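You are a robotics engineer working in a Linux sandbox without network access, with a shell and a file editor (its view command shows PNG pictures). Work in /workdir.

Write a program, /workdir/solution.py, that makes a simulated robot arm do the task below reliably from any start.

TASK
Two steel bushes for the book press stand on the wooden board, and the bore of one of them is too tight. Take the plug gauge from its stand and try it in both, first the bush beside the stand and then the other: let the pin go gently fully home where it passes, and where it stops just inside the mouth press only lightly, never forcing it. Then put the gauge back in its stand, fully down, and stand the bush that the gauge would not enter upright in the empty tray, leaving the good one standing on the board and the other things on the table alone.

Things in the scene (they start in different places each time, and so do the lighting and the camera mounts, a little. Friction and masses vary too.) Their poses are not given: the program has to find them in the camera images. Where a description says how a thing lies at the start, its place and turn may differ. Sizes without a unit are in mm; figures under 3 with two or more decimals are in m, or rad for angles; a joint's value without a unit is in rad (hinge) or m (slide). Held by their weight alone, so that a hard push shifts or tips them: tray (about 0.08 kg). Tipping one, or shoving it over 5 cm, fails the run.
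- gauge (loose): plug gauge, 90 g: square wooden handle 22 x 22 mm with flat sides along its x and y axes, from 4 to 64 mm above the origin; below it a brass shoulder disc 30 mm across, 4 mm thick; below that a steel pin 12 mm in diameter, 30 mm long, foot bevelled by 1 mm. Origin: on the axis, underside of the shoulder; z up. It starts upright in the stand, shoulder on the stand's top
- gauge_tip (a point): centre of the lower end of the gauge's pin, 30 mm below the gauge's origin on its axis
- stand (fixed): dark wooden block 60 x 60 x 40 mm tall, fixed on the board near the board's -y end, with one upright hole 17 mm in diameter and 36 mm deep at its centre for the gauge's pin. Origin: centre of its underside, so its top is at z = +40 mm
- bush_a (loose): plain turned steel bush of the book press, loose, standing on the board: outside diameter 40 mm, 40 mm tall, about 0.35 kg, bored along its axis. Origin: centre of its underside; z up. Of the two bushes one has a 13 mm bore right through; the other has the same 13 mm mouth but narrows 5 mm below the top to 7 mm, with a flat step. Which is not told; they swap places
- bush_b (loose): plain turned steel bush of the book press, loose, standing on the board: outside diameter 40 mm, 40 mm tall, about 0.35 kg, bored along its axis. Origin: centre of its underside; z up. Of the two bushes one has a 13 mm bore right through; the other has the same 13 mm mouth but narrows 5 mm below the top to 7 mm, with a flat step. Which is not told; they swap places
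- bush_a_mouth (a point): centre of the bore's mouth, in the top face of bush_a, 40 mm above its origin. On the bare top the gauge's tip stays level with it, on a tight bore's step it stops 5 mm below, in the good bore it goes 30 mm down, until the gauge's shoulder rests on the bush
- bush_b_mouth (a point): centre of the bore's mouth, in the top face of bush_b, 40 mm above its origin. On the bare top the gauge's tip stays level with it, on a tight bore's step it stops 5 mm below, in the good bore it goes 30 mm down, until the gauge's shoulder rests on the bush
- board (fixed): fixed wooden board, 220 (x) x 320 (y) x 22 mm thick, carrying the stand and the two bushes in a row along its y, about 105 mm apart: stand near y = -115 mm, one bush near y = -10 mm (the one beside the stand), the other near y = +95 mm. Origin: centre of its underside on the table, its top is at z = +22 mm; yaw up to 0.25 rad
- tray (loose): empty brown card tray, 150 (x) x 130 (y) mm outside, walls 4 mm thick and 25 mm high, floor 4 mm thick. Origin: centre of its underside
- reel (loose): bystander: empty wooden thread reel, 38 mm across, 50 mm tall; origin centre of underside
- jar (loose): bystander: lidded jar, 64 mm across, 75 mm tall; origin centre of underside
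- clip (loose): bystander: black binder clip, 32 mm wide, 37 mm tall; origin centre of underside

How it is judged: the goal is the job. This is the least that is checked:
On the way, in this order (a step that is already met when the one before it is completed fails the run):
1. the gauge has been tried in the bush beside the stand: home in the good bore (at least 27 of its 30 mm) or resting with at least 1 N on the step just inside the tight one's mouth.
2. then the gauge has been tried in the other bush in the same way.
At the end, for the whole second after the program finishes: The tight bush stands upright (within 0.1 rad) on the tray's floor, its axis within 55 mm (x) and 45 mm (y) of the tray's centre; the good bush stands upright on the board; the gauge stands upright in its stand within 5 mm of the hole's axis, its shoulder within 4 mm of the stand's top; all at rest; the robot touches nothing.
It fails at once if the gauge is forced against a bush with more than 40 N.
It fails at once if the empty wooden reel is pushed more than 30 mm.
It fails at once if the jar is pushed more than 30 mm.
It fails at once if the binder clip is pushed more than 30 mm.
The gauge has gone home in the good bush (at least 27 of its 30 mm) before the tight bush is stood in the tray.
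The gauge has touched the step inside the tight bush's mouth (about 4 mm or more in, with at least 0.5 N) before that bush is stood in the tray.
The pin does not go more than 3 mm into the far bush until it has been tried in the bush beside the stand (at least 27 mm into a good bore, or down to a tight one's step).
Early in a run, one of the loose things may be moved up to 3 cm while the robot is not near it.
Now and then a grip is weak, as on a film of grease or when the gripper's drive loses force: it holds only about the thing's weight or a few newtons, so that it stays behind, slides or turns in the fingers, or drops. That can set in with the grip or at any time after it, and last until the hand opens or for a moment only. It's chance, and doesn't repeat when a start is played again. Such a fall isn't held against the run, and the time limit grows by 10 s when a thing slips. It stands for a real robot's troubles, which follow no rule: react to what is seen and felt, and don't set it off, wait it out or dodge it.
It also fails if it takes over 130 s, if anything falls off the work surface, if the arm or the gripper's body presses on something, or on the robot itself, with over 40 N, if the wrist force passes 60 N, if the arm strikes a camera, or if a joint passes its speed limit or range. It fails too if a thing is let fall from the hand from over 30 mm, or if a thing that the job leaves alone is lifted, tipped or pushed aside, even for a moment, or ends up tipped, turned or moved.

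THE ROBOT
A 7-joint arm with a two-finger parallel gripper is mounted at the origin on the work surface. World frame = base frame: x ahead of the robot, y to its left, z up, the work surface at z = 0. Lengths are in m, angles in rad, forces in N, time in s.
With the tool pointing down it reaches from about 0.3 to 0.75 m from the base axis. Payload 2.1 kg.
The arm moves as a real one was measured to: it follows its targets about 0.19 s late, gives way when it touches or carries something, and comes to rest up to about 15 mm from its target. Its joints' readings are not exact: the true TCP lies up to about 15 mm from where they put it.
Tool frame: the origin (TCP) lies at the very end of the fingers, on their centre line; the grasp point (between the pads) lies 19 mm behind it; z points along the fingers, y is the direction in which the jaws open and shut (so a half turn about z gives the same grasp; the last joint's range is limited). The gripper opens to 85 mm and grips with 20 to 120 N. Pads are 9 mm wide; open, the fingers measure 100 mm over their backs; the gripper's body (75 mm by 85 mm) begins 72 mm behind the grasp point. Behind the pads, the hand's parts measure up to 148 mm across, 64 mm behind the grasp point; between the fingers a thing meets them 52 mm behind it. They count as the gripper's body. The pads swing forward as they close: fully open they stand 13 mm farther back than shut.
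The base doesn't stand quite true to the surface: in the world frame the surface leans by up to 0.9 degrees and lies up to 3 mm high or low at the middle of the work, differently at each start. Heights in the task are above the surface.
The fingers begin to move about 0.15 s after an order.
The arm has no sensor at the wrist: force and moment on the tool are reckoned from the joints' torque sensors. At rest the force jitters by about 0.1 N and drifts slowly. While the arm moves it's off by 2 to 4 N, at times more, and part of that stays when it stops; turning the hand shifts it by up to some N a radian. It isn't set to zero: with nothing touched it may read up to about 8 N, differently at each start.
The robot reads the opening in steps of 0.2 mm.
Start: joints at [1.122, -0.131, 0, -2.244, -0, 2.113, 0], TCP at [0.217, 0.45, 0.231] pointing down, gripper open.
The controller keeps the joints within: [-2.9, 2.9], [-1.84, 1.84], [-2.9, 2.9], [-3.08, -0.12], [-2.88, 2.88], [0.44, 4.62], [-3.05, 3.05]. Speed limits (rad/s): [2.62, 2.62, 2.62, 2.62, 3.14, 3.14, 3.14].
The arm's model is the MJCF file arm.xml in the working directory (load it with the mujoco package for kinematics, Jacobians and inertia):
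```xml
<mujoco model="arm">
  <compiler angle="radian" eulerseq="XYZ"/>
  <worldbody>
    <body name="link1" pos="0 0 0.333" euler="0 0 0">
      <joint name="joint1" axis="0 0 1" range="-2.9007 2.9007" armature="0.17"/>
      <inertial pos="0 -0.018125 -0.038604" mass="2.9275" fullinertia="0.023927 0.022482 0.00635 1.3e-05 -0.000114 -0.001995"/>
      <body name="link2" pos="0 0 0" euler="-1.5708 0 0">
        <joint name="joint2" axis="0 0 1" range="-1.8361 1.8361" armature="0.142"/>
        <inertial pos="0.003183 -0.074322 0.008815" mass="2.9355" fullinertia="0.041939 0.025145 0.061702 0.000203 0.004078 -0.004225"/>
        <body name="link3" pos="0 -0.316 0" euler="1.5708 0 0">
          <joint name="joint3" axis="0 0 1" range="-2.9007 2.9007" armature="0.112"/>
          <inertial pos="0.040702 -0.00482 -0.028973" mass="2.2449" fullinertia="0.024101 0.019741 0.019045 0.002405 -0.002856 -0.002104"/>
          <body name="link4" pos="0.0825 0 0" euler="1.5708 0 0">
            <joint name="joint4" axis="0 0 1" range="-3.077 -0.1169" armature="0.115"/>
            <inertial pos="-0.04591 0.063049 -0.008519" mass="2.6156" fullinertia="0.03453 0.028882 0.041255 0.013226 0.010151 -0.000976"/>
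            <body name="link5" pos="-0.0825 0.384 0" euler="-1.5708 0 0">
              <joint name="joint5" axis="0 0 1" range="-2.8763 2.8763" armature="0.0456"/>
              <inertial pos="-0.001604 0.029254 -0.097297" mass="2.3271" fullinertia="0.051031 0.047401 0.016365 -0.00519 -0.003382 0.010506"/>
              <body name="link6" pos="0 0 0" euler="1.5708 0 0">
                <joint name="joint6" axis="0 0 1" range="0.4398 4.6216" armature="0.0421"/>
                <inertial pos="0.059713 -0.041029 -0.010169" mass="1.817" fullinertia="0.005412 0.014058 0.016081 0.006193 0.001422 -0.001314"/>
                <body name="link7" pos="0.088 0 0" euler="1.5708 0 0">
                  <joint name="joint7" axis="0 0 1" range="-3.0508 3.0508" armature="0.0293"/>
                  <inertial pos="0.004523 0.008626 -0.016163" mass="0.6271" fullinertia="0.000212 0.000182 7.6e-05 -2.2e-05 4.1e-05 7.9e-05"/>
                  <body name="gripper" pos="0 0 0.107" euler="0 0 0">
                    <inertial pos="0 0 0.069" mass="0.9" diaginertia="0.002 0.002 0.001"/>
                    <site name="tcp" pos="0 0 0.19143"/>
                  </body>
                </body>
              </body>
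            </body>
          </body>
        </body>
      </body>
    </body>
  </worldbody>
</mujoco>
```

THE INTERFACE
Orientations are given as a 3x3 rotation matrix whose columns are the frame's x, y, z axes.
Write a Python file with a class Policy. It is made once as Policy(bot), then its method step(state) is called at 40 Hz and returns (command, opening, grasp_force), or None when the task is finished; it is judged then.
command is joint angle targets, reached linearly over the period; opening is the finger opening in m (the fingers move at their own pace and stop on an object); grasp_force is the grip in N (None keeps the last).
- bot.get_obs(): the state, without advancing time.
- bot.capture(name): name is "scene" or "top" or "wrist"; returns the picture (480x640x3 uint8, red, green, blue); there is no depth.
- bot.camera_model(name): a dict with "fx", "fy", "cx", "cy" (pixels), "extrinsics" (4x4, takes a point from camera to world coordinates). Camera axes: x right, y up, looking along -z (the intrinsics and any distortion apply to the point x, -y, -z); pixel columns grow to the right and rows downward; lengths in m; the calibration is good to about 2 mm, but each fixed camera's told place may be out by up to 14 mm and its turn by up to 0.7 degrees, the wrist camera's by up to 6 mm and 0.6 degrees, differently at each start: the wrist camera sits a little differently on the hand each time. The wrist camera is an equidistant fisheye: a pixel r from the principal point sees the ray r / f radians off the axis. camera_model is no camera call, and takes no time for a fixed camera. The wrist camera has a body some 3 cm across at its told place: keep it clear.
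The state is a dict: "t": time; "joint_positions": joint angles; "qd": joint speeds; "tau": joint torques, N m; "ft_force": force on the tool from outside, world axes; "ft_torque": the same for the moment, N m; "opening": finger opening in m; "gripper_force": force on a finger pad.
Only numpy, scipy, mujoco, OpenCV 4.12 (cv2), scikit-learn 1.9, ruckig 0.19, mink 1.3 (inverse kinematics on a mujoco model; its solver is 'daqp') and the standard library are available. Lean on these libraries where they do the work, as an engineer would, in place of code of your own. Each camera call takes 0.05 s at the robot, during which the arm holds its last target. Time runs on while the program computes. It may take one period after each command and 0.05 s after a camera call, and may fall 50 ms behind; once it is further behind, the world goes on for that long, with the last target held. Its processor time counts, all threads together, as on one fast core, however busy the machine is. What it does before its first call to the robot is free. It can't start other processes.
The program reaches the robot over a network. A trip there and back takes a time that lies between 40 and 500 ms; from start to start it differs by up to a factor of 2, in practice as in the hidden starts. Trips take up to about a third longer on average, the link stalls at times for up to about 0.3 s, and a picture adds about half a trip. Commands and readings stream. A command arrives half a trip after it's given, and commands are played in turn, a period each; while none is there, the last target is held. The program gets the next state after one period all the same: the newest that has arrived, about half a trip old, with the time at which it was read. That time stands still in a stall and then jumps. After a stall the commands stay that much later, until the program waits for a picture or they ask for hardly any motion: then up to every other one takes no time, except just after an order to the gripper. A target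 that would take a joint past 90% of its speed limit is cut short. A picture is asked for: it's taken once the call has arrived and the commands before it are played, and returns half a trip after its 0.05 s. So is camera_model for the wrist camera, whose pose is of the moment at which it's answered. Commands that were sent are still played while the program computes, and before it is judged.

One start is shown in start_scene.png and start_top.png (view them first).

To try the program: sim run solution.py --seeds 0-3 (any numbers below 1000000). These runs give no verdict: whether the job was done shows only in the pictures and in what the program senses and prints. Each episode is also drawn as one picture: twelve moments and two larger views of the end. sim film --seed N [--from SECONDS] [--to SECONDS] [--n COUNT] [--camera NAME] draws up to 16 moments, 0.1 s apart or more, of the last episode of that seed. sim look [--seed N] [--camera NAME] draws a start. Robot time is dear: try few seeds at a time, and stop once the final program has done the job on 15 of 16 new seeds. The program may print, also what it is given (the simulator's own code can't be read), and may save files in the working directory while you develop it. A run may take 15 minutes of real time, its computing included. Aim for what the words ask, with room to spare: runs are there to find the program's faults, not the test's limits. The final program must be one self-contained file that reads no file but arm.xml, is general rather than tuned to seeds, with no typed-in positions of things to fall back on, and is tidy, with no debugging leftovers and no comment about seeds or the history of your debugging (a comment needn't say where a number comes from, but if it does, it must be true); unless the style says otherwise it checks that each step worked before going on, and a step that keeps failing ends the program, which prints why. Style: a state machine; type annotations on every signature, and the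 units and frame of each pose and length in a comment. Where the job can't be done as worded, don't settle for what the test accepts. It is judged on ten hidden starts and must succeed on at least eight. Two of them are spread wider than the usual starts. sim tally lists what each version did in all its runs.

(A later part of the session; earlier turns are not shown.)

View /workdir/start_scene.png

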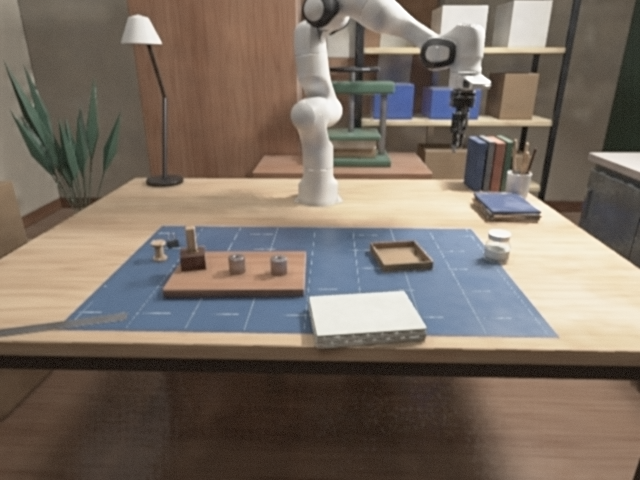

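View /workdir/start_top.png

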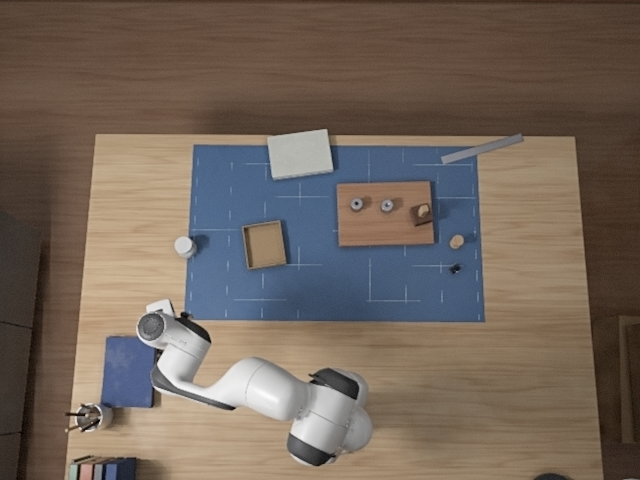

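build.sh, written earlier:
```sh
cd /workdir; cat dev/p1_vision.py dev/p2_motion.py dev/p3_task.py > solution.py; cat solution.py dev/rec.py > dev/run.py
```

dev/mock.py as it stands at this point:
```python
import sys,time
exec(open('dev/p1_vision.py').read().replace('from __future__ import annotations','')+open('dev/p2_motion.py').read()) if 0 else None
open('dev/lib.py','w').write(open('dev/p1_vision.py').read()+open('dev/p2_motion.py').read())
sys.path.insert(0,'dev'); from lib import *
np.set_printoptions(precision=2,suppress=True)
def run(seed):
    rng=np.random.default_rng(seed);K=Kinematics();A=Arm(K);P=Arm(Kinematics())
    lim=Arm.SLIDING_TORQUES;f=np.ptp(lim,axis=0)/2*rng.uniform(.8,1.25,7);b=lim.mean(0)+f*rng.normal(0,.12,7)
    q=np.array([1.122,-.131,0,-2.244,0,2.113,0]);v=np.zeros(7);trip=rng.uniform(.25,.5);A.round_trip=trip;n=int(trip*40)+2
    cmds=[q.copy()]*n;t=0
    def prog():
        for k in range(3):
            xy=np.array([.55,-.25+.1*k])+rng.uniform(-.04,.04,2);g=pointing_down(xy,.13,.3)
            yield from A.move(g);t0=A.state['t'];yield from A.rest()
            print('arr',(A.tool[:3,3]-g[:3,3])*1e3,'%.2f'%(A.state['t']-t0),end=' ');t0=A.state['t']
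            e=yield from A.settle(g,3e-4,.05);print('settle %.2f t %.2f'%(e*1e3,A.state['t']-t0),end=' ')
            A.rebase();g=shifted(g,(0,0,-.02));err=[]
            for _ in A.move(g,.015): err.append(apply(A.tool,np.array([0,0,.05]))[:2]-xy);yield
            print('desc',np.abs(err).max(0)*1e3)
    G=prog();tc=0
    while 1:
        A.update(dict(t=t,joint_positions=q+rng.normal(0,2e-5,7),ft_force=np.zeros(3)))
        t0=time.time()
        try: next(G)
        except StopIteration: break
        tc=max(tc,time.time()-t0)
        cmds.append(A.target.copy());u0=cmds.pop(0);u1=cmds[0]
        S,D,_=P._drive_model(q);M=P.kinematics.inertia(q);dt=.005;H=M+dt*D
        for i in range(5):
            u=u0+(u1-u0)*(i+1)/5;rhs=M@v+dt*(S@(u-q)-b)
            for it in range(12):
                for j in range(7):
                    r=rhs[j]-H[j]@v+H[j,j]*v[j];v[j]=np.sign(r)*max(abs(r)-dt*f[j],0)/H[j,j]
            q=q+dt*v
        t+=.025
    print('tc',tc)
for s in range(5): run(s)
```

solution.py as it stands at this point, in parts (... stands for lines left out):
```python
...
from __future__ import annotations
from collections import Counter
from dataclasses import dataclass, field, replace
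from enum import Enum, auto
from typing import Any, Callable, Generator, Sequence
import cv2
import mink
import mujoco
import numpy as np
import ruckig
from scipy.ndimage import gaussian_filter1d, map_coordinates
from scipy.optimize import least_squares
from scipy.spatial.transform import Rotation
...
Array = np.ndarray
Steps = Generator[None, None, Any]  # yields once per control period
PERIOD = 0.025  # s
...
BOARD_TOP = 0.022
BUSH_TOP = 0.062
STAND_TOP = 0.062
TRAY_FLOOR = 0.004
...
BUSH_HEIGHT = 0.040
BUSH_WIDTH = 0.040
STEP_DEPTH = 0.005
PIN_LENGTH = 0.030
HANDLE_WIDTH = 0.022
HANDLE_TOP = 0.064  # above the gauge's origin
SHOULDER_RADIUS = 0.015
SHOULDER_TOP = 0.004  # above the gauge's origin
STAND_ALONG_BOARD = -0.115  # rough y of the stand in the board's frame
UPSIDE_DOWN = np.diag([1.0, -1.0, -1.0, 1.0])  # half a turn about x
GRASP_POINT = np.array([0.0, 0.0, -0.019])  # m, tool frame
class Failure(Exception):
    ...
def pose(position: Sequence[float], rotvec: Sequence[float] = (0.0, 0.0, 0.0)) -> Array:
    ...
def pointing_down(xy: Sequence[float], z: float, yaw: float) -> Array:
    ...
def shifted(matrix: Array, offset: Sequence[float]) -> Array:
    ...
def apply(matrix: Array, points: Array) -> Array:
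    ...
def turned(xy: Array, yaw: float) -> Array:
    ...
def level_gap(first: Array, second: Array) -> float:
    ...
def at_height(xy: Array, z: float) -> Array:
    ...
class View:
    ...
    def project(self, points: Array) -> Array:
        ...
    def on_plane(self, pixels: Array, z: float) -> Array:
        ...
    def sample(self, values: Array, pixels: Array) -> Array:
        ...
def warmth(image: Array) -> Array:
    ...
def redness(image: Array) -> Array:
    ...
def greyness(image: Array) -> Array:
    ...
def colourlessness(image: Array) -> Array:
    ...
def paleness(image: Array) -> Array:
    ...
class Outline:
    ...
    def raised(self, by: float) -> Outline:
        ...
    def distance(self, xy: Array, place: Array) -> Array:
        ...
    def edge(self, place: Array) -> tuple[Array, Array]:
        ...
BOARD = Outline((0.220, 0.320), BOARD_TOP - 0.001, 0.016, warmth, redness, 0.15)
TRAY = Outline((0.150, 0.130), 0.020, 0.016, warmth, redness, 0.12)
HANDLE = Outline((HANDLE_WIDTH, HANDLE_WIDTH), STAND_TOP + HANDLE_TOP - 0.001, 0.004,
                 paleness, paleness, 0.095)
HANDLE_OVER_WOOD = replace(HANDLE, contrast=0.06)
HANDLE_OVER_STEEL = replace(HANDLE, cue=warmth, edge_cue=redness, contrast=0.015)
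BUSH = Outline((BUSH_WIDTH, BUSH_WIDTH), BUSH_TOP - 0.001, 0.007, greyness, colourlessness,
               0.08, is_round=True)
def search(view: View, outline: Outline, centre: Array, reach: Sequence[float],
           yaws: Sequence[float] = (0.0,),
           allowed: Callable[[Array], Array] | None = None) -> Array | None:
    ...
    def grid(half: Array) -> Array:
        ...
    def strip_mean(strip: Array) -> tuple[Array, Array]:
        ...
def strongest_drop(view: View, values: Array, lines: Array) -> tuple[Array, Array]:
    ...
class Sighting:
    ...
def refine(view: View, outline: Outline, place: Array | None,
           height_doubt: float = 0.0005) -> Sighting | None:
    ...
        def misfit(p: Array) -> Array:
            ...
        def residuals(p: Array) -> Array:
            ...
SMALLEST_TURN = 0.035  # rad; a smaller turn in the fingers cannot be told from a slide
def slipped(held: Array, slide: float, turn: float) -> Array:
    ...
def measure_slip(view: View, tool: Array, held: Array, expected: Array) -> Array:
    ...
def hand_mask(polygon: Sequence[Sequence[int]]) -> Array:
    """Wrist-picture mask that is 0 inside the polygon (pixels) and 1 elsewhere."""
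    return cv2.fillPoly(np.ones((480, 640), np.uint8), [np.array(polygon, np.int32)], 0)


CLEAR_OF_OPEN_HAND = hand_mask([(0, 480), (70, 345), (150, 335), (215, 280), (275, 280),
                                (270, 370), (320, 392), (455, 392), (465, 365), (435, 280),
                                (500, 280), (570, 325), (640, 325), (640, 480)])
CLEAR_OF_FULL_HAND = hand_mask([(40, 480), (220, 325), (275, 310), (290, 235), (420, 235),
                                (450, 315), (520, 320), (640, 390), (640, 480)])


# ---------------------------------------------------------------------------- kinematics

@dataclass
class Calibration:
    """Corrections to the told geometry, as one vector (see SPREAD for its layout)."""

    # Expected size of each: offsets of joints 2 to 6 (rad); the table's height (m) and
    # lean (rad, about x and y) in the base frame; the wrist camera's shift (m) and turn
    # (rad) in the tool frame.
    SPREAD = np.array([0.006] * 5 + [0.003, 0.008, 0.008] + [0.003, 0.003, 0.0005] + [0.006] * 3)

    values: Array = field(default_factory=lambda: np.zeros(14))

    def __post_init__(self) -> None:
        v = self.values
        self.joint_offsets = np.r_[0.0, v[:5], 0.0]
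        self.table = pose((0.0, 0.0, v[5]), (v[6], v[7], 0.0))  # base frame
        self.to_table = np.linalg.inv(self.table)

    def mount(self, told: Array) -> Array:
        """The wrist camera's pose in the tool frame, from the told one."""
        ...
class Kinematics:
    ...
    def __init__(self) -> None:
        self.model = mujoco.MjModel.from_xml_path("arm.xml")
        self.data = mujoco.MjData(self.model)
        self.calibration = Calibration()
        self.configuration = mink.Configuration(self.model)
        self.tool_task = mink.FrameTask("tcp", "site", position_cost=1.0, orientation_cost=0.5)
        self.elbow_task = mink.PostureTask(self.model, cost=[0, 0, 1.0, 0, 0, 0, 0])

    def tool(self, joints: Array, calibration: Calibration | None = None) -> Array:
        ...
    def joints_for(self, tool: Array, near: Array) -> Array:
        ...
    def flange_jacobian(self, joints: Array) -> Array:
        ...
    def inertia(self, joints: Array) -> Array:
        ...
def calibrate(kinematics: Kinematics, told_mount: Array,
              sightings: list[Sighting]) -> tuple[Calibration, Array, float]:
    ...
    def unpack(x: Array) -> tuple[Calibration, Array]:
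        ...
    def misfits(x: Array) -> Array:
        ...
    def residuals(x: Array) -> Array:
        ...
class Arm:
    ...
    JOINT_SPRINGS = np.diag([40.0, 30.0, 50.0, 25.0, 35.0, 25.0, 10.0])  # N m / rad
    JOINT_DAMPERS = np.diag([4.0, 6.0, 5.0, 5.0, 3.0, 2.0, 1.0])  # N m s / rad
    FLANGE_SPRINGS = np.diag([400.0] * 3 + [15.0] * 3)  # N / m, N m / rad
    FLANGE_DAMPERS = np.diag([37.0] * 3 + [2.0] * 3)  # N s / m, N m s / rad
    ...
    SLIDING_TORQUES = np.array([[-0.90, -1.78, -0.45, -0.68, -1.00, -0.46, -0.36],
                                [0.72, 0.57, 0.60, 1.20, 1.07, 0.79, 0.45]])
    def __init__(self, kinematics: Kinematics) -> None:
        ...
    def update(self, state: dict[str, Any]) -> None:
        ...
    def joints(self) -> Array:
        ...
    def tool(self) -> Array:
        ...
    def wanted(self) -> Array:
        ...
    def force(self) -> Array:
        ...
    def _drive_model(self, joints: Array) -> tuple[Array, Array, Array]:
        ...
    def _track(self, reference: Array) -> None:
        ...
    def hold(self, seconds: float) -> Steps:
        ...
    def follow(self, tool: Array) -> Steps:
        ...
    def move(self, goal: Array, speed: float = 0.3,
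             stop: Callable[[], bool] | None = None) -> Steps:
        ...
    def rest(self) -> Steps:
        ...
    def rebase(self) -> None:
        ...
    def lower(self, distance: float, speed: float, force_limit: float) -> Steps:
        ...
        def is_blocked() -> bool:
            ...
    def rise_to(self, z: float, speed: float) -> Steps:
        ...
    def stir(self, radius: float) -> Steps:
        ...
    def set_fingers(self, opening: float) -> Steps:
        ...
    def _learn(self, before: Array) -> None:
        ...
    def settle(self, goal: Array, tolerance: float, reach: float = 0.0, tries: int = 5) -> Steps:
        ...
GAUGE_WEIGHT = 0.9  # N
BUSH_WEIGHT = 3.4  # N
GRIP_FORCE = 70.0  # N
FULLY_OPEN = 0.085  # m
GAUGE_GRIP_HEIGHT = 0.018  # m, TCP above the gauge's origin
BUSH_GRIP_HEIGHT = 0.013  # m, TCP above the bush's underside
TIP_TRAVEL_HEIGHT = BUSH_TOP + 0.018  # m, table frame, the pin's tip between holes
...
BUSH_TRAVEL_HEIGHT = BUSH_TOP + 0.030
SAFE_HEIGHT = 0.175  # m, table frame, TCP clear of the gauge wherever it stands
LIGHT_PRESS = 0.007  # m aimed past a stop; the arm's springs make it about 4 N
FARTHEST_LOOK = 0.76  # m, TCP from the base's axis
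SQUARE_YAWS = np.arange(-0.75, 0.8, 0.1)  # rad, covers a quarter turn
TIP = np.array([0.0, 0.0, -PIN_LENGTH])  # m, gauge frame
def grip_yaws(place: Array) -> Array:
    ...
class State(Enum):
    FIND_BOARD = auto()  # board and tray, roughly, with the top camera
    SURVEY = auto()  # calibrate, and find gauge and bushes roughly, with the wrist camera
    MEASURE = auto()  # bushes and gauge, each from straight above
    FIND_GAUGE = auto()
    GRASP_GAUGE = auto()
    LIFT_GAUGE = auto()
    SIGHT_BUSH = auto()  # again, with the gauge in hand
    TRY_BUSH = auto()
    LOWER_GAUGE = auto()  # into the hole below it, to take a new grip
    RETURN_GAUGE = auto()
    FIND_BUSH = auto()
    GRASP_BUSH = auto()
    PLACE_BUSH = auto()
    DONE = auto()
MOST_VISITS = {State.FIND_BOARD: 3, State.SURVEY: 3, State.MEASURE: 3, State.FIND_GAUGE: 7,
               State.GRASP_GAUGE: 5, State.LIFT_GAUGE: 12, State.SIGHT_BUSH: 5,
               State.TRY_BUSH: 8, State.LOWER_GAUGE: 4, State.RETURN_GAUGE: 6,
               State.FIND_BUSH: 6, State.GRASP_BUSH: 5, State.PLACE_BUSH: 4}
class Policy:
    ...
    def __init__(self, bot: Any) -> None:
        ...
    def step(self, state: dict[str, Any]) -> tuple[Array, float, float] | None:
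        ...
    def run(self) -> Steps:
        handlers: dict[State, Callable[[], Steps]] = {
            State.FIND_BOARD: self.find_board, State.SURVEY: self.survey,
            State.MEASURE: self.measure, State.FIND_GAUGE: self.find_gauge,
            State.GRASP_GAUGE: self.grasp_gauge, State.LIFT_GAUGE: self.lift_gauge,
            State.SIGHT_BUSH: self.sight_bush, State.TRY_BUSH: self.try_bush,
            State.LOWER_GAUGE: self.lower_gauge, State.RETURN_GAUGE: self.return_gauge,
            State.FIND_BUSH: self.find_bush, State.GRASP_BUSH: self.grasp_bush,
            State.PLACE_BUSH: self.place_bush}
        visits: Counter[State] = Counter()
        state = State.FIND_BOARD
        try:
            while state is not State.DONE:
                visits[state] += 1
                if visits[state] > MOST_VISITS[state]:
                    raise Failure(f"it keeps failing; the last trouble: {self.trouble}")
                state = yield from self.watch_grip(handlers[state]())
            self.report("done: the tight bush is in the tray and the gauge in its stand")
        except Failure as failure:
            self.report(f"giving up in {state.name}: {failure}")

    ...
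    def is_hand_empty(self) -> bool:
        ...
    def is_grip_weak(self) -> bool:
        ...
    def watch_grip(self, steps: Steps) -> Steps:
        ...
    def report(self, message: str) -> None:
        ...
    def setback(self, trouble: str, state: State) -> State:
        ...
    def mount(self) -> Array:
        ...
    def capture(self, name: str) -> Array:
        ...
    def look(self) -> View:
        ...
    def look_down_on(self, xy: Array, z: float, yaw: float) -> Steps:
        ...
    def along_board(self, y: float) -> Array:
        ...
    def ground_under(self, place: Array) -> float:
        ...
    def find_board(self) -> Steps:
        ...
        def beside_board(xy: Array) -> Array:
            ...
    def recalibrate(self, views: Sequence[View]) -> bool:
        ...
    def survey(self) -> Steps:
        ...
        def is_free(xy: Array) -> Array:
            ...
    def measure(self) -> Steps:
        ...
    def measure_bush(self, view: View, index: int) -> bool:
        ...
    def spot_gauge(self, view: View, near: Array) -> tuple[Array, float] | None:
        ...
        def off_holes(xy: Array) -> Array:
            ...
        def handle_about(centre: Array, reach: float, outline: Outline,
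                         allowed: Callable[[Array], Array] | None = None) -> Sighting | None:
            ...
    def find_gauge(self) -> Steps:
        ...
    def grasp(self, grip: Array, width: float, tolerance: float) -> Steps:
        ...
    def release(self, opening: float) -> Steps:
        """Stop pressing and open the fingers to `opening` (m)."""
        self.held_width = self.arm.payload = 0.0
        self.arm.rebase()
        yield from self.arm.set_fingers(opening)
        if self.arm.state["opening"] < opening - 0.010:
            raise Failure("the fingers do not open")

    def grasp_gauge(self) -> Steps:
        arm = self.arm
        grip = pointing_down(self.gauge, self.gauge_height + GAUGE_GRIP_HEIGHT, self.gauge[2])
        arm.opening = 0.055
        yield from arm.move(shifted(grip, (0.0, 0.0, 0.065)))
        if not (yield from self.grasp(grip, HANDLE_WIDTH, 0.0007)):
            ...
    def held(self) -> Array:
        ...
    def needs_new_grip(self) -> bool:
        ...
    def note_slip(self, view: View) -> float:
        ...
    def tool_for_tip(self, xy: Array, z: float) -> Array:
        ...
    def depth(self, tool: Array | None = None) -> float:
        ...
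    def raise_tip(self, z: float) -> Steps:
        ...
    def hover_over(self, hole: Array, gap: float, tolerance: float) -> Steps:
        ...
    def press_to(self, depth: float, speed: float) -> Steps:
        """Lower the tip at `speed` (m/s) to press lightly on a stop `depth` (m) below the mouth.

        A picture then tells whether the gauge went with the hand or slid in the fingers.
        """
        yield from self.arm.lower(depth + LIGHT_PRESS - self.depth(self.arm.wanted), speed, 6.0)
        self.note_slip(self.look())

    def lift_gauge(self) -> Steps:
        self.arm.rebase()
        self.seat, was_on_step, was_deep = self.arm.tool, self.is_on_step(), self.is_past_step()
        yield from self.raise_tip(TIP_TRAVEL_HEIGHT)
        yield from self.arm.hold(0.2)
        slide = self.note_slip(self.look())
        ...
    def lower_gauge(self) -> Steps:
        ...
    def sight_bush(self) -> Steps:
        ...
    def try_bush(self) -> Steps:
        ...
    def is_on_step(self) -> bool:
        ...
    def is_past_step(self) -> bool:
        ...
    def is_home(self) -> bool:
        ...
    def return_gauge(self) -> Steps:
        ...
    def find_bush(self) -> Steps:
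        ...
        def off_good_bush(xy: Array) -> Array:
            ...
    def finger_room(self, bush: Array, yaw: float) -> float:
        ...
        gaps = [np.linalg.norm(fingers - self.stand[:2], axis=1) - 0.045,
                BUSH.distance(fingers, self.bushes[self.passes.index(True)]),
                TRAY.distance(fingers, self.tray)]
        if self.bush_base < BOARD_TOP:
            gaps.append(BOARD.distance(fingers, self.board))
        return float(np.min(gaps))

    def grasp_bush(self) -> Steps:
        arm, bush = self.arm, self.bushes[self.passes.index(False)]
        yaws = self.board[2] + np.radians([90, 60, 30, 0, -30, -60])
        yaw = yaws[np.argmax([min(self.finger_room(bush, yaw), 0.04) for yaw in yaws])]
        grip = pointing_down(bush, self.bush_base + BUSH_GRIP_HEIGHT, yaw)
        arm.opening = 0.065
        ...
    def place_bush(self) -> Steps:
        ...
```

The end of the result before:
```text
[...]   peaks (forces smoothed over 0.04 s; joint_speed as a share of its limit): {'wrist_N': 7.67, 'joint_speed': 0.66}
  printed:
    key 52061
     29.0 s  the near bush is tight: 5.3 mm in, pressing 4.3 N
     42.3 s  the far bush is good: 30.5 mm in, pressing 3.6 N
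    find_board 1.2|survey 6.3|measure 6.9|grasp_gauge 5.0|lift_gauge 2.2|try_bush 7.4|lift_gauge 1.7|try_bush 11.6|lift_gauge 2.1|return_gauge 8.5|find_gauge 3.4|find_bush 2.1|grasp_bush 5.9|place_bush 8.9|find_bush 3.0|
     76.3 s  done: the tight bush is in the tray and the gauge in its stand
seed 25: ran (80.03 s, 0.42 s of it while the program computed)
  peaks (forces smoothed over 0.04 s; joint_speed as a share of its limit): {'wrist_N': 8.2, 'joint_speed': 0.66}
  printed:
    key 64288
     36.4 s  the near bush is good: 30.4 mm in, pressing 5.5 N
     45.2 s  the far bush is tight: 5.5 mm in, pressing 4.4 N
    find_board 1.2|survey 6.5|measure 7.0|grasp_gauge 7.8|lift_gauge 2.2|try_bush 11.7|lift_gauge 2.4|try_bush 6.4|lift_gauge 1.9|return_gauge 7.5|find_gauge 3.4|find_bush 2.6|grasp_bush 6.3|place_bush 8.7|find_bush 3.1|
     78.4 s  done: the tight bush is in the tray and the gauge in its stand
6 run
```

```bash
cd /workdir; (cat dev/run.py; echo "FAULTS=[]"; cat dev/inj.py; cat <<'E'
_S=Policy
class Policy(_S):
    def step(s,st):
        r=super().step(st)
        if s.cur==('grasp_gauge',1) and s.tick==2: s.bushes[1]=s.bushes[1]+[.02,-.02,0]; s.bushes[0]=s.bushes[0]+[.003,.003,0]
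        if r and s.held_width and s.cur in (('lift_gauge',1),('grasp_bush',1)): return r[0],r[1],25.
        return r
E
) > dev/f_c.py; sim run dev/f_c.py --seeds 8
python - <<'E'
import ast,re
src=open('solution.py').read();t=ast.parse(src)
for n in ast.walk(t):
    if isinstance(n,ast.FunctionDef) and (n.returns is None or any(a.annotation is None and a.arg!='self' for a in n.args.args)): print('unannotated',n.name)
    if isinstance(n,ast.Lambda): print('lambda',n.lineno)
names={n.name for n in ast.walk(t) if isinstance(n,(ast.FunctionDef,ast.ClassDef))}|{n.id for n in ast.walk(t) if isinstance(n,ast.Name)}|{a.asname or a.name for n in ast.walk(t) if isinstance(n,(ast.Import,ast.ImportFrom)) for a in n.names}
print([x for x in names if len(re.findall(r'\b'+x+r'\b',src))==1])
E
sed -n '1,/^# -* task/p' solution.py | sed -n '1,60p;150,330p'
```

```text
seed 8: ran (77.95 s, 0.42 s of it while the program computed)
  peaks (forces smoothed over 0.04 s; joint_speed as a share of its limit): {'wrist_N': 6.78, 'joint_speed': 0.66}
  printed:
    key 96877
     24.0 s  the bush is not where it was -> SIGHT_BUSH
     34.8 s  the near bush is good: 30.6 mm in, pressing 4.1 N
     39.3 s  the bush is not where it was -> SIGHT_BUSH
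     47.2 s  the far bush is tight: 5.8 mm in, pressing 4.7 N
    find_board 0.9|survey 5.6|measure 6.2|grasp_gauge 4.1|lift_gauge 1.9|try_bush 5.3|sight_bush 2.6|try_bush 8.1|lift_gauge 1.8|try_bush 2.7|sight_bush 2.5|try_bush 5.4|lift_gauge 1.4|return_gauge 6.7|find_gauge 3.1|find_bush 2.2|grasp_bush 5.5|place_bush 7.4|find_bush 2.9|
     76.4 s  done: the tight bush is in the tray and the gauge in its stand
seed 8 drawn, picture: /workdir/pics/film_44_8.png
1 run
lambda 376
['zip', '__post_init__', 'print', 'SHOULDER_RADIUS', 'Exception', 'annotations', 'Policy']
"""Try two bushes with a plug gauge, put the gauge back and set the tight bush in the tray.

Units are m, rad, N and s unless a comment says otherwise. Poses are 4x4 matrices.
Frames:
  base   the robot's base.
  table  the base frame tilted and raised so that the work surface is z = 0. It is found
         with the wrist camera; positions of things and of the hand are all given in it.
  tool   origin at the TCP, z along the fingers, y along the jaws' travel.
  gauge  origin on the axis at the underside of the shoulder, z up the handle.
A "place" is (x, y, yaw) in the table frame.
"""
from __future__ import annotations

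from collections import Counter
from dataclasses import dataclass, field, replace
from enum import Enum, auto
from typing import Any, Callable, Generator, Sequence

import cv2
import mink
import mujoco
import numpy as np
import ruckig
from scipy.ndimage import gaussian_filter1d, map_coordinates
from scipy.optimize import least_squares
from scipy.spatial.transform import Rotation

cv2.setNumThreads(1)

Array = np.ndarray
Steps = Generator[None, None, Any]  # yields once per control period

PERIOD = 0.025  # s

# Heights above the work surface, m, table frame.
BOARD_TOP = 0.022
BUSH_TOP = 0.062
STAND_TOP = 0.062
TRAY_FLOOR = 0.004
# Sizes of the things, m.
BUSH_HEIGHT = 0.040
BUSH_WIDTH = 0.040
STEP_DEPTH = 0.005
PIN_LENGTH = 0.030
HANDLE_WIDTH = 0.022
HANDLE_TOP = 0.064  # above the gauge's origin
SHOULDER_RADIUS = 0.015
SHOULDER_TOP = 0.004  # above the gauge's origin
STAND_ALONG_BOARD = -0.115  # rough y of the stand in the board's frame
UPSIDE_DOWN = np.diag([1.0, -1.0, -1.0, 1.0])  # half a turn about x
GRASP_POINT = np.array([0.0, 0.0, -0.019])  # m, tool frame


class Failure(Exception):
    """A step that cannot be done; the message says why."""


# ------------------------------------------------------------------------------ geometry

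def pose(position: Sequence[float], rotvec: Sequence[float] = (0.0, 0.0, 0.0)) -> Array:
    """High on bare steel, low on anything coloured."""
    return -np.abs(warmth(image))


def colourlessness(image: Array) -> Array:
    """Like greyness, but linear in the pixel values."""
    return -np.abs(redness(image))


def paleness(image: Array) -> Array:
    """High on the handle's pale, yellowish wood, even in shade; low on the redder woods."""
    red, green, blue = cv2.split(np.log(image + 20.0))
    return 0.8 * np.sqrt(image[..., 1] / 255.0) + 1.2 * (green - 0.65 * red - 0.35 * blue)


@dataclass(frozen=True)
class Outline:
    """The level top of a thing: a rectangle, or a disc if `is_round`."""

    size: tuple[float, float]  # m, along its own x and y
    height: float  # m, table frame
    band: float  # m, width of the strips compared on either side of the edge
    cue: Callable[[Array], Array]  # image measure that is higher inside than outside
    edge_cue: Callable[[Array], Array]  # the same, for locating the edge finely
    contrast: float  # least step in `cue` for the thing to count as seen
    is_round: bool = False

    def raised(self, by: float) -> Outline:
        """The same outline, `by` (m) higher."""
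        return replace(self, height=self.height + by)

    def distance(self, xy: Array, place: Array) -> Array:
        """Signed distance (m, positive outside) of points (m, table frame) from the edge."""
        local = turned(xy - place[:2], -place[2])
        if self.is_round:
            return np.linalg.norm(local, axis=-1) - self.size[0] / 2
        return np.max(np.abs(local) - np.array(self.size) / 2, axis=-1)

    def edge(self, place: Array) -> tuple[Array, Array]:
        """Points along the edge (m, table frame) and their outward normals."""
        if self.is_round:
            angles = np.linspace(0.0, 2 * np.pi, 72, endpoint=False)
            normals = np.c_[np.cos(angles), np.sin(angles)]
            return place[:2] + normals * self.size[0] / 2, normals
        normals = np.repeat([[1.0, 0.0], [0.0, 1.0], [-1.0, 0.0], [0.0, -1.0]], 20, axis=0)
        along = np.tile(np.linspace(-0.8, 0.8, 20), 4)[:, None] * normals[:, ::-1]
        points = (normals + along) * np.array(self.size) / 2
        return place[:2] + turned(points, place[2]), turned(normals, place[2])


# Bevelled things show their outline a little below their top face.
BOARD = Outline((0.220, 0.320), BOARD_TOP - 0.001, 0.016, warmth, redness, 0.15)
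TRAY = Outline((0.150, 0.130), 0.020, 0.016, warmth, redness, 0.12)
HANDLE = Outline((HANDLE_WIDTH, HANDLE_WIDTH), STAND_TOP + HANDLE_TOP - 0.001, 0.004,
                 paleness, paleness, 0.095)
HANDLE_OVER_WOOD = replace(HANDLE, contrast=0.06)
HANDLE_OVER_STEEL = replace(HANDLE, cue=warmth, edge_cue=redness, contrast=0.015)
BUSH = Outline((BUSH_WIDTH, BUSH_WIDTH), BUSH_TOP - 0.001, 0.007, greyness, colourlessness,
               0.08, is_round=True)


def search(view: View, outline: Outline, centre: Array, reach: Sequence[float],
           yaws: Sequence[float] = (0.0,),
           allowed: Callable[[Array], Array] | None = None) -> Array | None:
    """Best place for the outline within `reach` (m, in x and y) of `centre` (m, table frame).

    The picture is redrawn as seen from above, and matched with the outline at each yaw.
    `allowed` may rule out centres. Returns None if nothing there looks like the thing.
    """
    cell = outline.band / 4  # m

    def grid(half: Array) -> Array:
        return np.moveaxis(np.mgrid[-half[0]:half[0] + 1, -half[1]:half[1] + 1], 0, -1) * cell

    margin = np.full(2, int((np.hypot(*outline.size) / 2 + outline.band) / cell))
    span = np.ceil(np.array(reach) / cell).astype(int)
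    pixels = view.project(at_height(centre[:2] + grid(span + margin), outline.height))
    values = view.sample(outline.cue(view.image), pixels)
    seen = np.isfinite(values).astype(np.float32)
    values = np.nan_to_num(values).astype(np.float32)
    centres = centre[:2] + grid(span)
    permitted = allowed(centres) if allowed else True

    def strip_mean(strip: Array) -> tuple[Array, Array]:
        kernel = (strip / strip.sum()).astype(np.float32)
        share = cv2.matchTemplate(seen, kernel, cv2.TM_CCORR)
        return cv2.matchTemplate(values, kernel, cv2.TM_CCORR) / np.maximum(share, 1e-3), share

    best, best_score = None, outline.contrast
    for yaw in yaws:
        distance = outline.distance(grid(margin), np.array([0.0, 0.0, yaw]))
        inside, share_in = strip_mean((distance < 0) & (distance > -outline.band))
        outside, share_out = strip_mean((distance > 0) & (distance < outline.band))
        share = np.minimum(share_in, share_out)
        score = (inside - outside) * np.clip(share / 0.4, 0.0, 1.0) * permitted
        peak = np.unravel_index(np.argmax(score), score.shape)
        if score[peak] > best_score:
            best, best_score = np.r_[centres[peak], yaw], score[peak]
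    return best


def strongest_drop(view: View, values: Array, lines: Array) -> tuple[Array, Array]:
    """Pixel at which `values` falls fastest along each line of pixels, and the size of the fall.

    `lines` is (line, sample, 2). The fall is zero where a line shows no edge.
    """
    profiles = view.sample(values, lines)
    spacing = np.median(np.linalg.norm(lines[:, 1] - lines[:, 0], axis=-1))  # pixels
    slopes = -gaussian_filter1d(profiles, 1.0 / spacing, axis=1, order=1, mode="nearest") / spacing
    whole = np.isfinite(slopes).all(axis=1)
    slopes = np.nan_to_num(slopes)
    peak = np.argmax(slopes, axis=1)
    rows = np.arange(len(lines))
    found = whole & (peak > 0) & (peak < lines.shape[1] - 1)
    return lines[rows, peak], slopes[rows, peak] * found


@dataclass
class Sighting:
    """One outline as found in one picture."""

    view: View
    outline: Outline
    place: Array
    height: float  # m, table frame, as judged from its apparent size
    pixels: Array  # along its edge


def refine(view: View, outline: Outline, place: Array | None,
           height_doubt: float = 0.0005) -> Sighting | None:
    """Fit the outline to its edges near `place`, its height known to `height_doubt` (m)."""
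    if place is None:
        return None
    values = outline.edge_cue(view.image)
    tolerance = outline.band / 10  # m
    fit = np.r_[place, outline.height]
    for reach in (outline.band * 0.6, outline.band * 0.35):
        points, normals = outline.edge(fit[:3])
        lines = points[:, None] + normals[:, None] * np.linspace(-reach, reach, 61)[:, None]
        pixels, drop = strongest_drop(view, values, view.project(at_height(lines, fit[3])))
        usable = drop > max(0.3 * np.percentile(drop, 85), 0.004)
        if not outline.is_round:  # a side that faces the camera hides the top's edge
            usable &= np.sum((view.camera[:2, 3] - points) * normals, axis=1) < 0.004
        pixels = pixels[usable]
        if len(pixels) < 16:
            return None

        def misfit(p: Array) -> Array:
            return outline.distance(view.on_plane(pixels, p[3]), p[:3]) / tolerance

        def residuals(p: Array) -> Array:
            edges = misfit(p)
            return np.r_[edges / (1.0 + 4.0 * edges ** 2) ** 0.35, (p[:3] - place) * (20, 20, 1),
                         (p[3] - outline.height) / height_doubt]

        fit = least_squares(residuals, fit, method="lm", ftol=1e-4,
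                            x_scale=(1e-3, 1e-3, 1e-2, 1e-3)).x
        pixels = pixels[np.abs(misfit(fit)) < 1.5]
    return Sighting(view, outline, fit[:3], fit[3], pixels) if len(pixels) >= 16 else None


SMALLEST_TURN = 0.035  # rad; a smaller turn in the fingers cannot be told from a slide


def slipped(held: Array, slide: float, turn: float) -> Array:
    """The gauge's pose (tool frame) after sliding out (m) and turning between the pads (rad)."""
    return pose(GRASP_POINT, (0.0, turn, 0.0)) @ shifted(held, (0.0, 0.0, slide) - GRASP_POINT)


def measure_slip(view: View, tool: Array, held: Array, expected: Array) -> Array:
    """How far the gauge seems to have slid out (m) and turned (rad) from `held` (tool frame).

    Three of its edges cross the picture: the two that bound the yellow of the shoulder,
    and the far side of the handle's top. The slip that fits them best is taken, the
    `expected` one being favoured. `tool` is the tool pose (table frame) in the picture.
    """
    across = np.linspace(-0.006, 0.006, 7)
    edges = np.array([  # m, gauge frame, allowing for the rounded corners
        [(-np.sqrt(0.0146 ** 2 - y ** 2), y, 0.0) for y in across],
        [(-0.0098, y, SHOULDER_TOP) for y in across],
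        [(0.0103, y, HANDLE_TOP - 0.0003) for y in across]])
```

```bash
cd /workdir; python - <<'E'
def rep(s,a,b):
    assert a in s,a
    return s.replace(a,b)
s=open('dev/p1_vision.py').read()
s=rep(s,"SHOULDER_RADIUS = 0.015\n","")
s=rep(s,'"""Like greyness, but linear in the pixel values."""','"""Like greyness, but not divided by the brightness, so that highlights shift no edge."""')
s=rep(s,"    values: Array = field(default_factory=lambda: np.zeros(14))\n\n    def __post_init__(self) -> None:\n        v = self.values\n","    def __init__(self, values: Array) -> None:\n        self.values = v = values\n")
s=rep(s,"@dataclass\nclass Calibration","class Calibration")
s=rep(s,"self.calibration = Calibration()","self.calibration = Calibration(np.zeros_like(Calibration.SPREAD))")
s=rep(s,"dataclass, field, replace","dataclass, replace")
open('dev/p1_vision.py','w').write(s)
E
sh dev/build.sh; awk 'length>100{print FILENAME": "FNR}' solution.py; md5sum solution.py; sim run solution.py --seeds 1000-1015 | tee final.txt | grep -v 'printed:'
```

```text
5d3ac49bd6b11ff5385cf37fad41bd88  solution.py
seed 1000: ran (98.13 s, 0.38 s of it while the program computed)
  peaks (forces smoothed over 0.04 s; joint_speed as a share of its limit): {'wrist_N': 7.74, 'joint_speed': 0.66}
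     33.2 s  the near bush is tight: 5.7 mm in, pressing 6.0 N
     47.8 s  the far bush is good: 30.6 mm in, pressing 5.5 N
     74.7 s  the grip on the bush is weak -> FIND_BUSH
     96.6 s  done: the tight bush is in the tray and the gauge in its stand
seed 1001: ran (89.11 s, 0.36 s of it while the program computed)
  peaks (forces smoothed over 0.04 s; joint_speed as a share of its limit): {'wrist_N': 7.48, 'joint_speed': 0.63}
     24.7 s  the gauge slid +3.1 mm and turned +0.00 rad
     38.6 s  the near bush is good: 30.5 mm in, pressing 5.6 N
     49.8 s  the far bush is tight: 5.7 mm in, pressing 5.1 N
     87.5 s  done: the tight bush is in the tray and the gauge in its stand
seed 1002: ran (86.39 s, 0.36 s of it while the program computed)
  peaks (forces smoothed over 0.04 s; joint_speed as a share of its limit): {'wrist_N': 6.06, 'joint_speed': 0.65}
     32.1 s  the near bush is good: 30.5 mm in, pressing 3.8 N
     43.7 s  the far bush is tight: 5.6 mm in, pressing 3.5 N
     64.0 s  no firm grip on the bush -> FIND_BUSH
     84.8 s  done: the tight bush is in the tray and the gauge in its stand
seed 1003: ran (77.05 s, 0.37 s of it while the program computed)
  peaks (forces smoothed over 0.04 s; joint_speed as a share of its limit): {'wrist_N': 8.59, 'joint_speed': 0.66}
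     31.2 s  the near bush is good: 30.5 mm in, pressing 3.7 N
     42.5 s  the far bush is tight: 5.7 mm in, pressing 4.7 N
     75.5 s  done: the tight bush is in the tray and the gauge in its stand
seed 1004: ran (73.62 s, 0.47 s of it while the program computed)
  peaks (forces smoothed over 0.04 s; joint_speed as a share of its limit): {'wrist_N': 6.66, 'joint_speed': 0.66}
     29.9 s  the near bush is good: 30.5 mm in, pressing 4.7 N
     39.6 s  the far bush is tight: 5.3 mm in, pressing 4.9 N
     72.1 s  done: the tight bush is in the tray and the gauge in its stand
seed 1005: ran (79.13 s, 0.35 s of it while the program computed)
  peaks (forces smoothed over 0.04 s; joint_speed as a share of its limit): {'wrist_N': 8.27, 'joint_speed': 0.66}
     30.4 s  the near bush is tight: 5.6 mm in, pressing 5.4 N
     43.5 s  the far bush is good: 30.4 mm in, pressing 5.1 N
     77.6 s  done: the tight bush is in the tray and the gauge in its stand
seed 1006: stopped at 130.01 s: out of time (130.01 s, 0.42 s of it while the program computed)
  peaks (forces smoothed over 0.04 s; joint_speed as a share of its limit): {'wrist_N': 14.11, 'joint_speed': 0.65}
     29.9 s  the bush is not where it was -> SIGHT_BUSH
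     43.4 s  the pin stopped -6.4 mm in; feeling for the bore
     52.3 s  the pin is neither home nor on a step: -6.4 mm in, pressing 10.2 N -> LIFT_GAUGE
     67.3 s  the pin stopped -6.4 mm in; feeling for the bore
     76.4 s  the pin is neither home nor on a step: -6.4 mm in, pressing 6.8 N -> LIFT_GAUGE
     77.8 s  the gauge needs a new grip -> RETURN_GAUGE
     88.3 s  the pin stopped 18.2 mm in; feeling for the hole
     96.9 s  the gauge is not seated in its stand -> LIFT_GAUGE
    107.6 s  the bush is not where it was -> SIGHT_BUSH
    121.4 s  the pin stopped -6.4 mm in; feeling for the bore
seed 1007: ran (76.79 s, 0.33 s of it while the program computed)
  peaks (forces smoothed over 0.04 s; joint_speed as a share of its limit): {'wrist_N': 5.99, 'joint_speed': 0.65}
     31.9 s  the near bush is good: 30.5 mm in, pressing 4.8 N
     42.3 s  the far bush is tight: 5.7 mm in, pressing 5.0 N
     75.3 s  done: the tight bush is in the tray and the gauge in its stand
seed 1008: ran (75.07 s, 0.39 s of it while the program computed)
  peaks (forces smoothed over 0.04 s; joint_speed as a share of its limit): {'wrist_N': 7.69, 'joint_speed': 0.67}
     31.7 s  the near bush is good: 30.7 mm in, pressing 4.9 N
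     42.1 s  the far bush is tight: 5.8 mm in, pressing 4.7 N
     73.6 s  done: the tight bush is in the tray and the gauge in its stand
seed 1009: ran (78.63 s, 0.33 s of it while the program computed)
  peaks (forces smoothed over 0.04 s; joint_speed as a share of its limit): {'wrist_N': 7.46, 'joint_speed': 0.65}
     32.5 s  the near bush is good: 30.3 mm in, pressing 3.7 N
     44.0 s  the far bush is tight: 5.2 mm in, pressing 3.8 N
     77.1 s  done: the tight bush is in the tray and the gauge in its stand
seed 1010: ran (69.93 s, 0.33 s of it while the program computed)
  peaks (forces smoothed over 0.04 s; joint_speed as a share of its limit): {'wrist_N': 6.1, 'joint_speed': 0.66}
     25.1 s  the near bush is tight: 5.7 mm in, pressing 3.9 N
     37.3 s  the far bush is good: 30.2 mm in, pressing 5.9 N
     68.5 s  done: the tight bush is in the tray and the gauge in its stand
seed 1011: ran (74.84 s, 0.4 s of it while the program computed)
  peaks (forces smoothed over 0.04 s; joint_speed as a share of its limit): {'wrist_N': 7.39, 'joint_speed': 0.66}
     31.6 s  the near bush is good: 30.3 mm in, pressing 5.9 N
     41.4 s  the far bush is tight: 5.5 mm in, pressing 4.1 N
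     73.3 s  done: the tight bush is in the tray and the gauge in its stand
seed 1012: ran (79.65 s, 0.34 s of it while the program computed)
  peaks (forces smoothed over 0.04 s; joint_speed as a share of its limit): {'wrist_N': 7.3, 'joint_speed': 0.66}
     29.2 s  the near bush is tight: 5.8 mm in, pressing 5.3 N
     43.7 s  the far bush is good: 30.8 mm in, pressing 5.4 N
     78.1 s  done: the tight bush is in the tray and the gauge in its stand
seed 1013: ran (70.53 s, 0.35 s of it while the program computed)
  peaks (forces smoothed over 0.04 s; joint_speed as a share of its limit): {'wrist_N': 6.01, 'joint_speed': 0.66}
     29.2 s  the near bush is good: 30.5 mm in, pressing 3.1 N
     37.8 s  the far bush is tight: 5.7 mm in, pressing 4.8 N
     69.1 s  done: the tight bush is in the tray and the gauge in its stand
seed 1014: ran (77.81 s, 0.41 s of it while the program computed)
  peaks (forces smoothed over 0.04 s; joint_speed as a share of its limit): {'wrist_N': 8.38, 'joint_speed': 0.67}
     29.4 s  the near bush is tight: 5.6 mm in, pressing 4.7 N
     42.4 s  the far bush is good: 30.5 mm in, pressing 4.9 N
     76.3 s  done: the tight bush is in the tray and the gauge in its stand
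seed 1015: ran (75.88 s, 0.35 s of it while the program computed)
  peaks (forces smoothed over 0.04 s; joint_speed as a share of its limit): {'wrist_N': 6.88, 'joint_speed': 0.67}
     32.9 s  the near bush is good: 30.1 mm in, pressing 6.0 N
     42.9 s  the far bush is tight: 5.0 mm in, pressing 6.5 N
     74.3 s  done: the tight bush is in the tray and the gauge in its stand
seed 1000 drawn, picture: /workdir/pics/film_60_1000.png
seed 1001 drawn, picture: /workdir/pics/film_60_1001.png
seed 1002 drawn, picture: /workdir/pics/film_60_1002.png
seed 1003 drawn, picture: /workdir/pics/film_60_1003.png
seed 1004 drawn, picture: /workdir/pics/film_60_1004.png
seed 1005 drawn, picture: /workdir/pics/film_60_1005.png
seed 1006 drawn, picture: /workdir/pics/film_60_1006.png
seed 1007 drawn, picture: /workdir/pics/film_60_1007.png
seed 1008 drawn, picture: /workdir/pics/film_60_1008.png
seed 1009 drawn, picture: /workdir/pics/film_60_1009.png
seed 1010 drawn, picture: /workdir/pics/film_60_1010.png
seed 1011 drawn, picture: /workdir/pics/film_60_1011.png
seed 1012 drawn, picture: /workdir/pics/film_60_1012.png
seed 1013 drawn, picture: /workdir/pics/film_60_1013.png
seed 1014 drawn, picture: /workdir/pics/film_60_1014.png
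seed 1015 drawn, picture: /workdir/pics/film_60_1015.png
16 run
```

```bash
cd /workdir; sim film --seed 1006 --from 8 --to 44 --n 16 --camera wrist; python - <<'E'
import cv2,numpy as np
t=[]
for s in range(1000,1016):
    a=cv2.imread(f'pics/film_60_{s}.png')[675:];w=cv2.resize(a[90:290,215:415],(220,220));top=cv2.resize(a[110:310,750:1060],(341,220))
    t.append(cv2.putText(np.hstack([w,top]),str(s),(2,16),0,.6,(0,255,255),2))
t+=[t[0]*0]*2
cv2.imwrite('m.png',np.vstack([np.hstack(t[i:i+3]) for i in range(0,18,3)]))
E
```

View /workdir/m.png

```text
picture: /workdir/pics/part_1_1006.png
```

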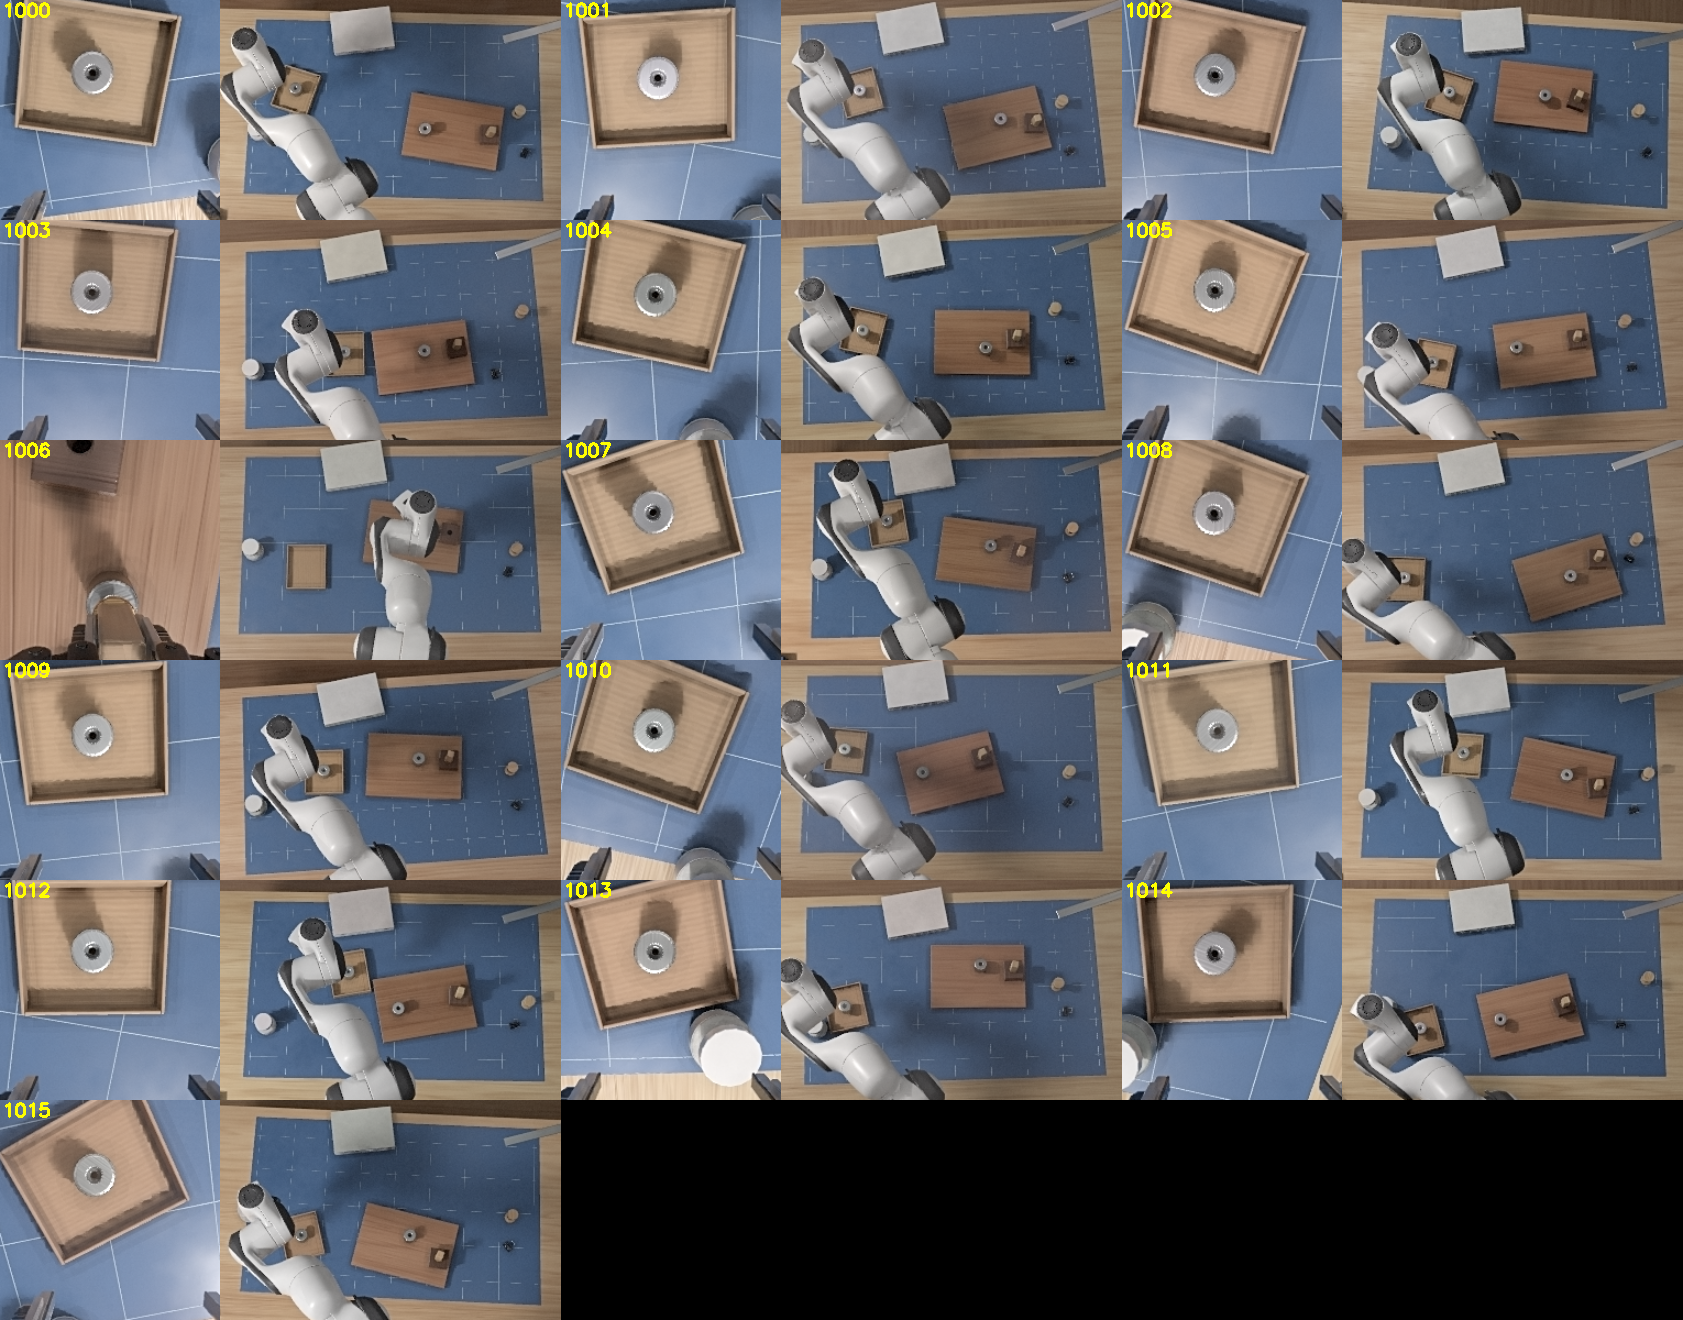

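View /workdir/pics/part_1_1006.png

```bash
cd /workdir; (cat dev/run.py; cat <<'E'
_S=Policy
class Policy(_S):
    def step(s,st):
        r=super().step(st)
        if st['t']>33: print(s.slip,s.slip_zero,s.as_gripped);s.dump();return None
        return r
E
) > dev/f_c.py; sim run dev/f_c.py --seeds 1006
```

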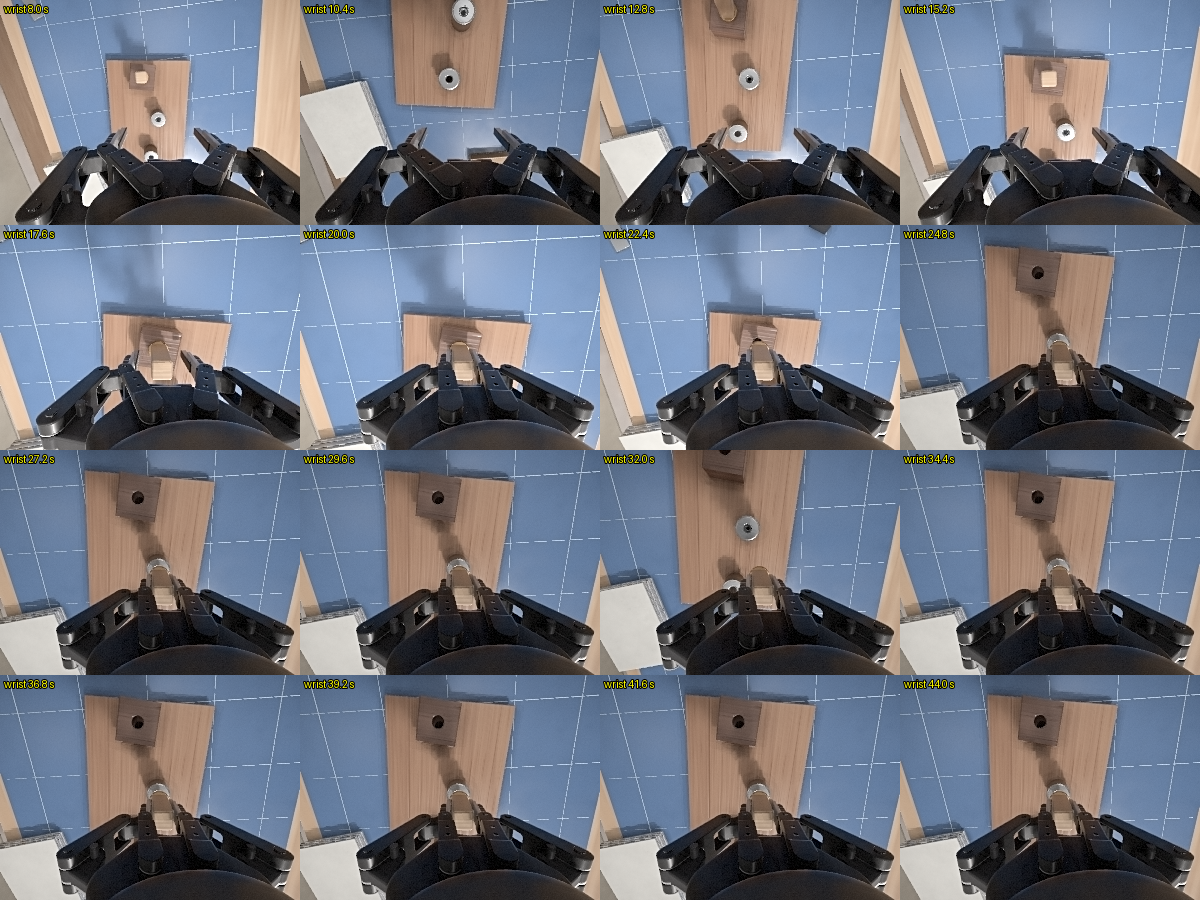

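```text
seed 1006: ran (34.77 s, 0.34 s of it while the program computed)
  peaks (forces smoothed over 0.04 s; joint_speed as a share of its limit): {'wrist_N': 6.14, 'joint_speed': 0.65}
  printed:
    key 55702
     30.4 s  the bush is not where it was -> SIGHT_BUSH
    [-0.0124  0.    ] [0. 0.] [[ 1.      0.      0.0009 -0.0003]
     [ 0.     -1.      0.      0.    ]
     [ 0.0009  0.     -1.      0.0184]
     [ 0.      0.      0.      1.    ]]
seed 1006 drawn, picture: /workdir/pics/film_61_1006.png
1 run
```

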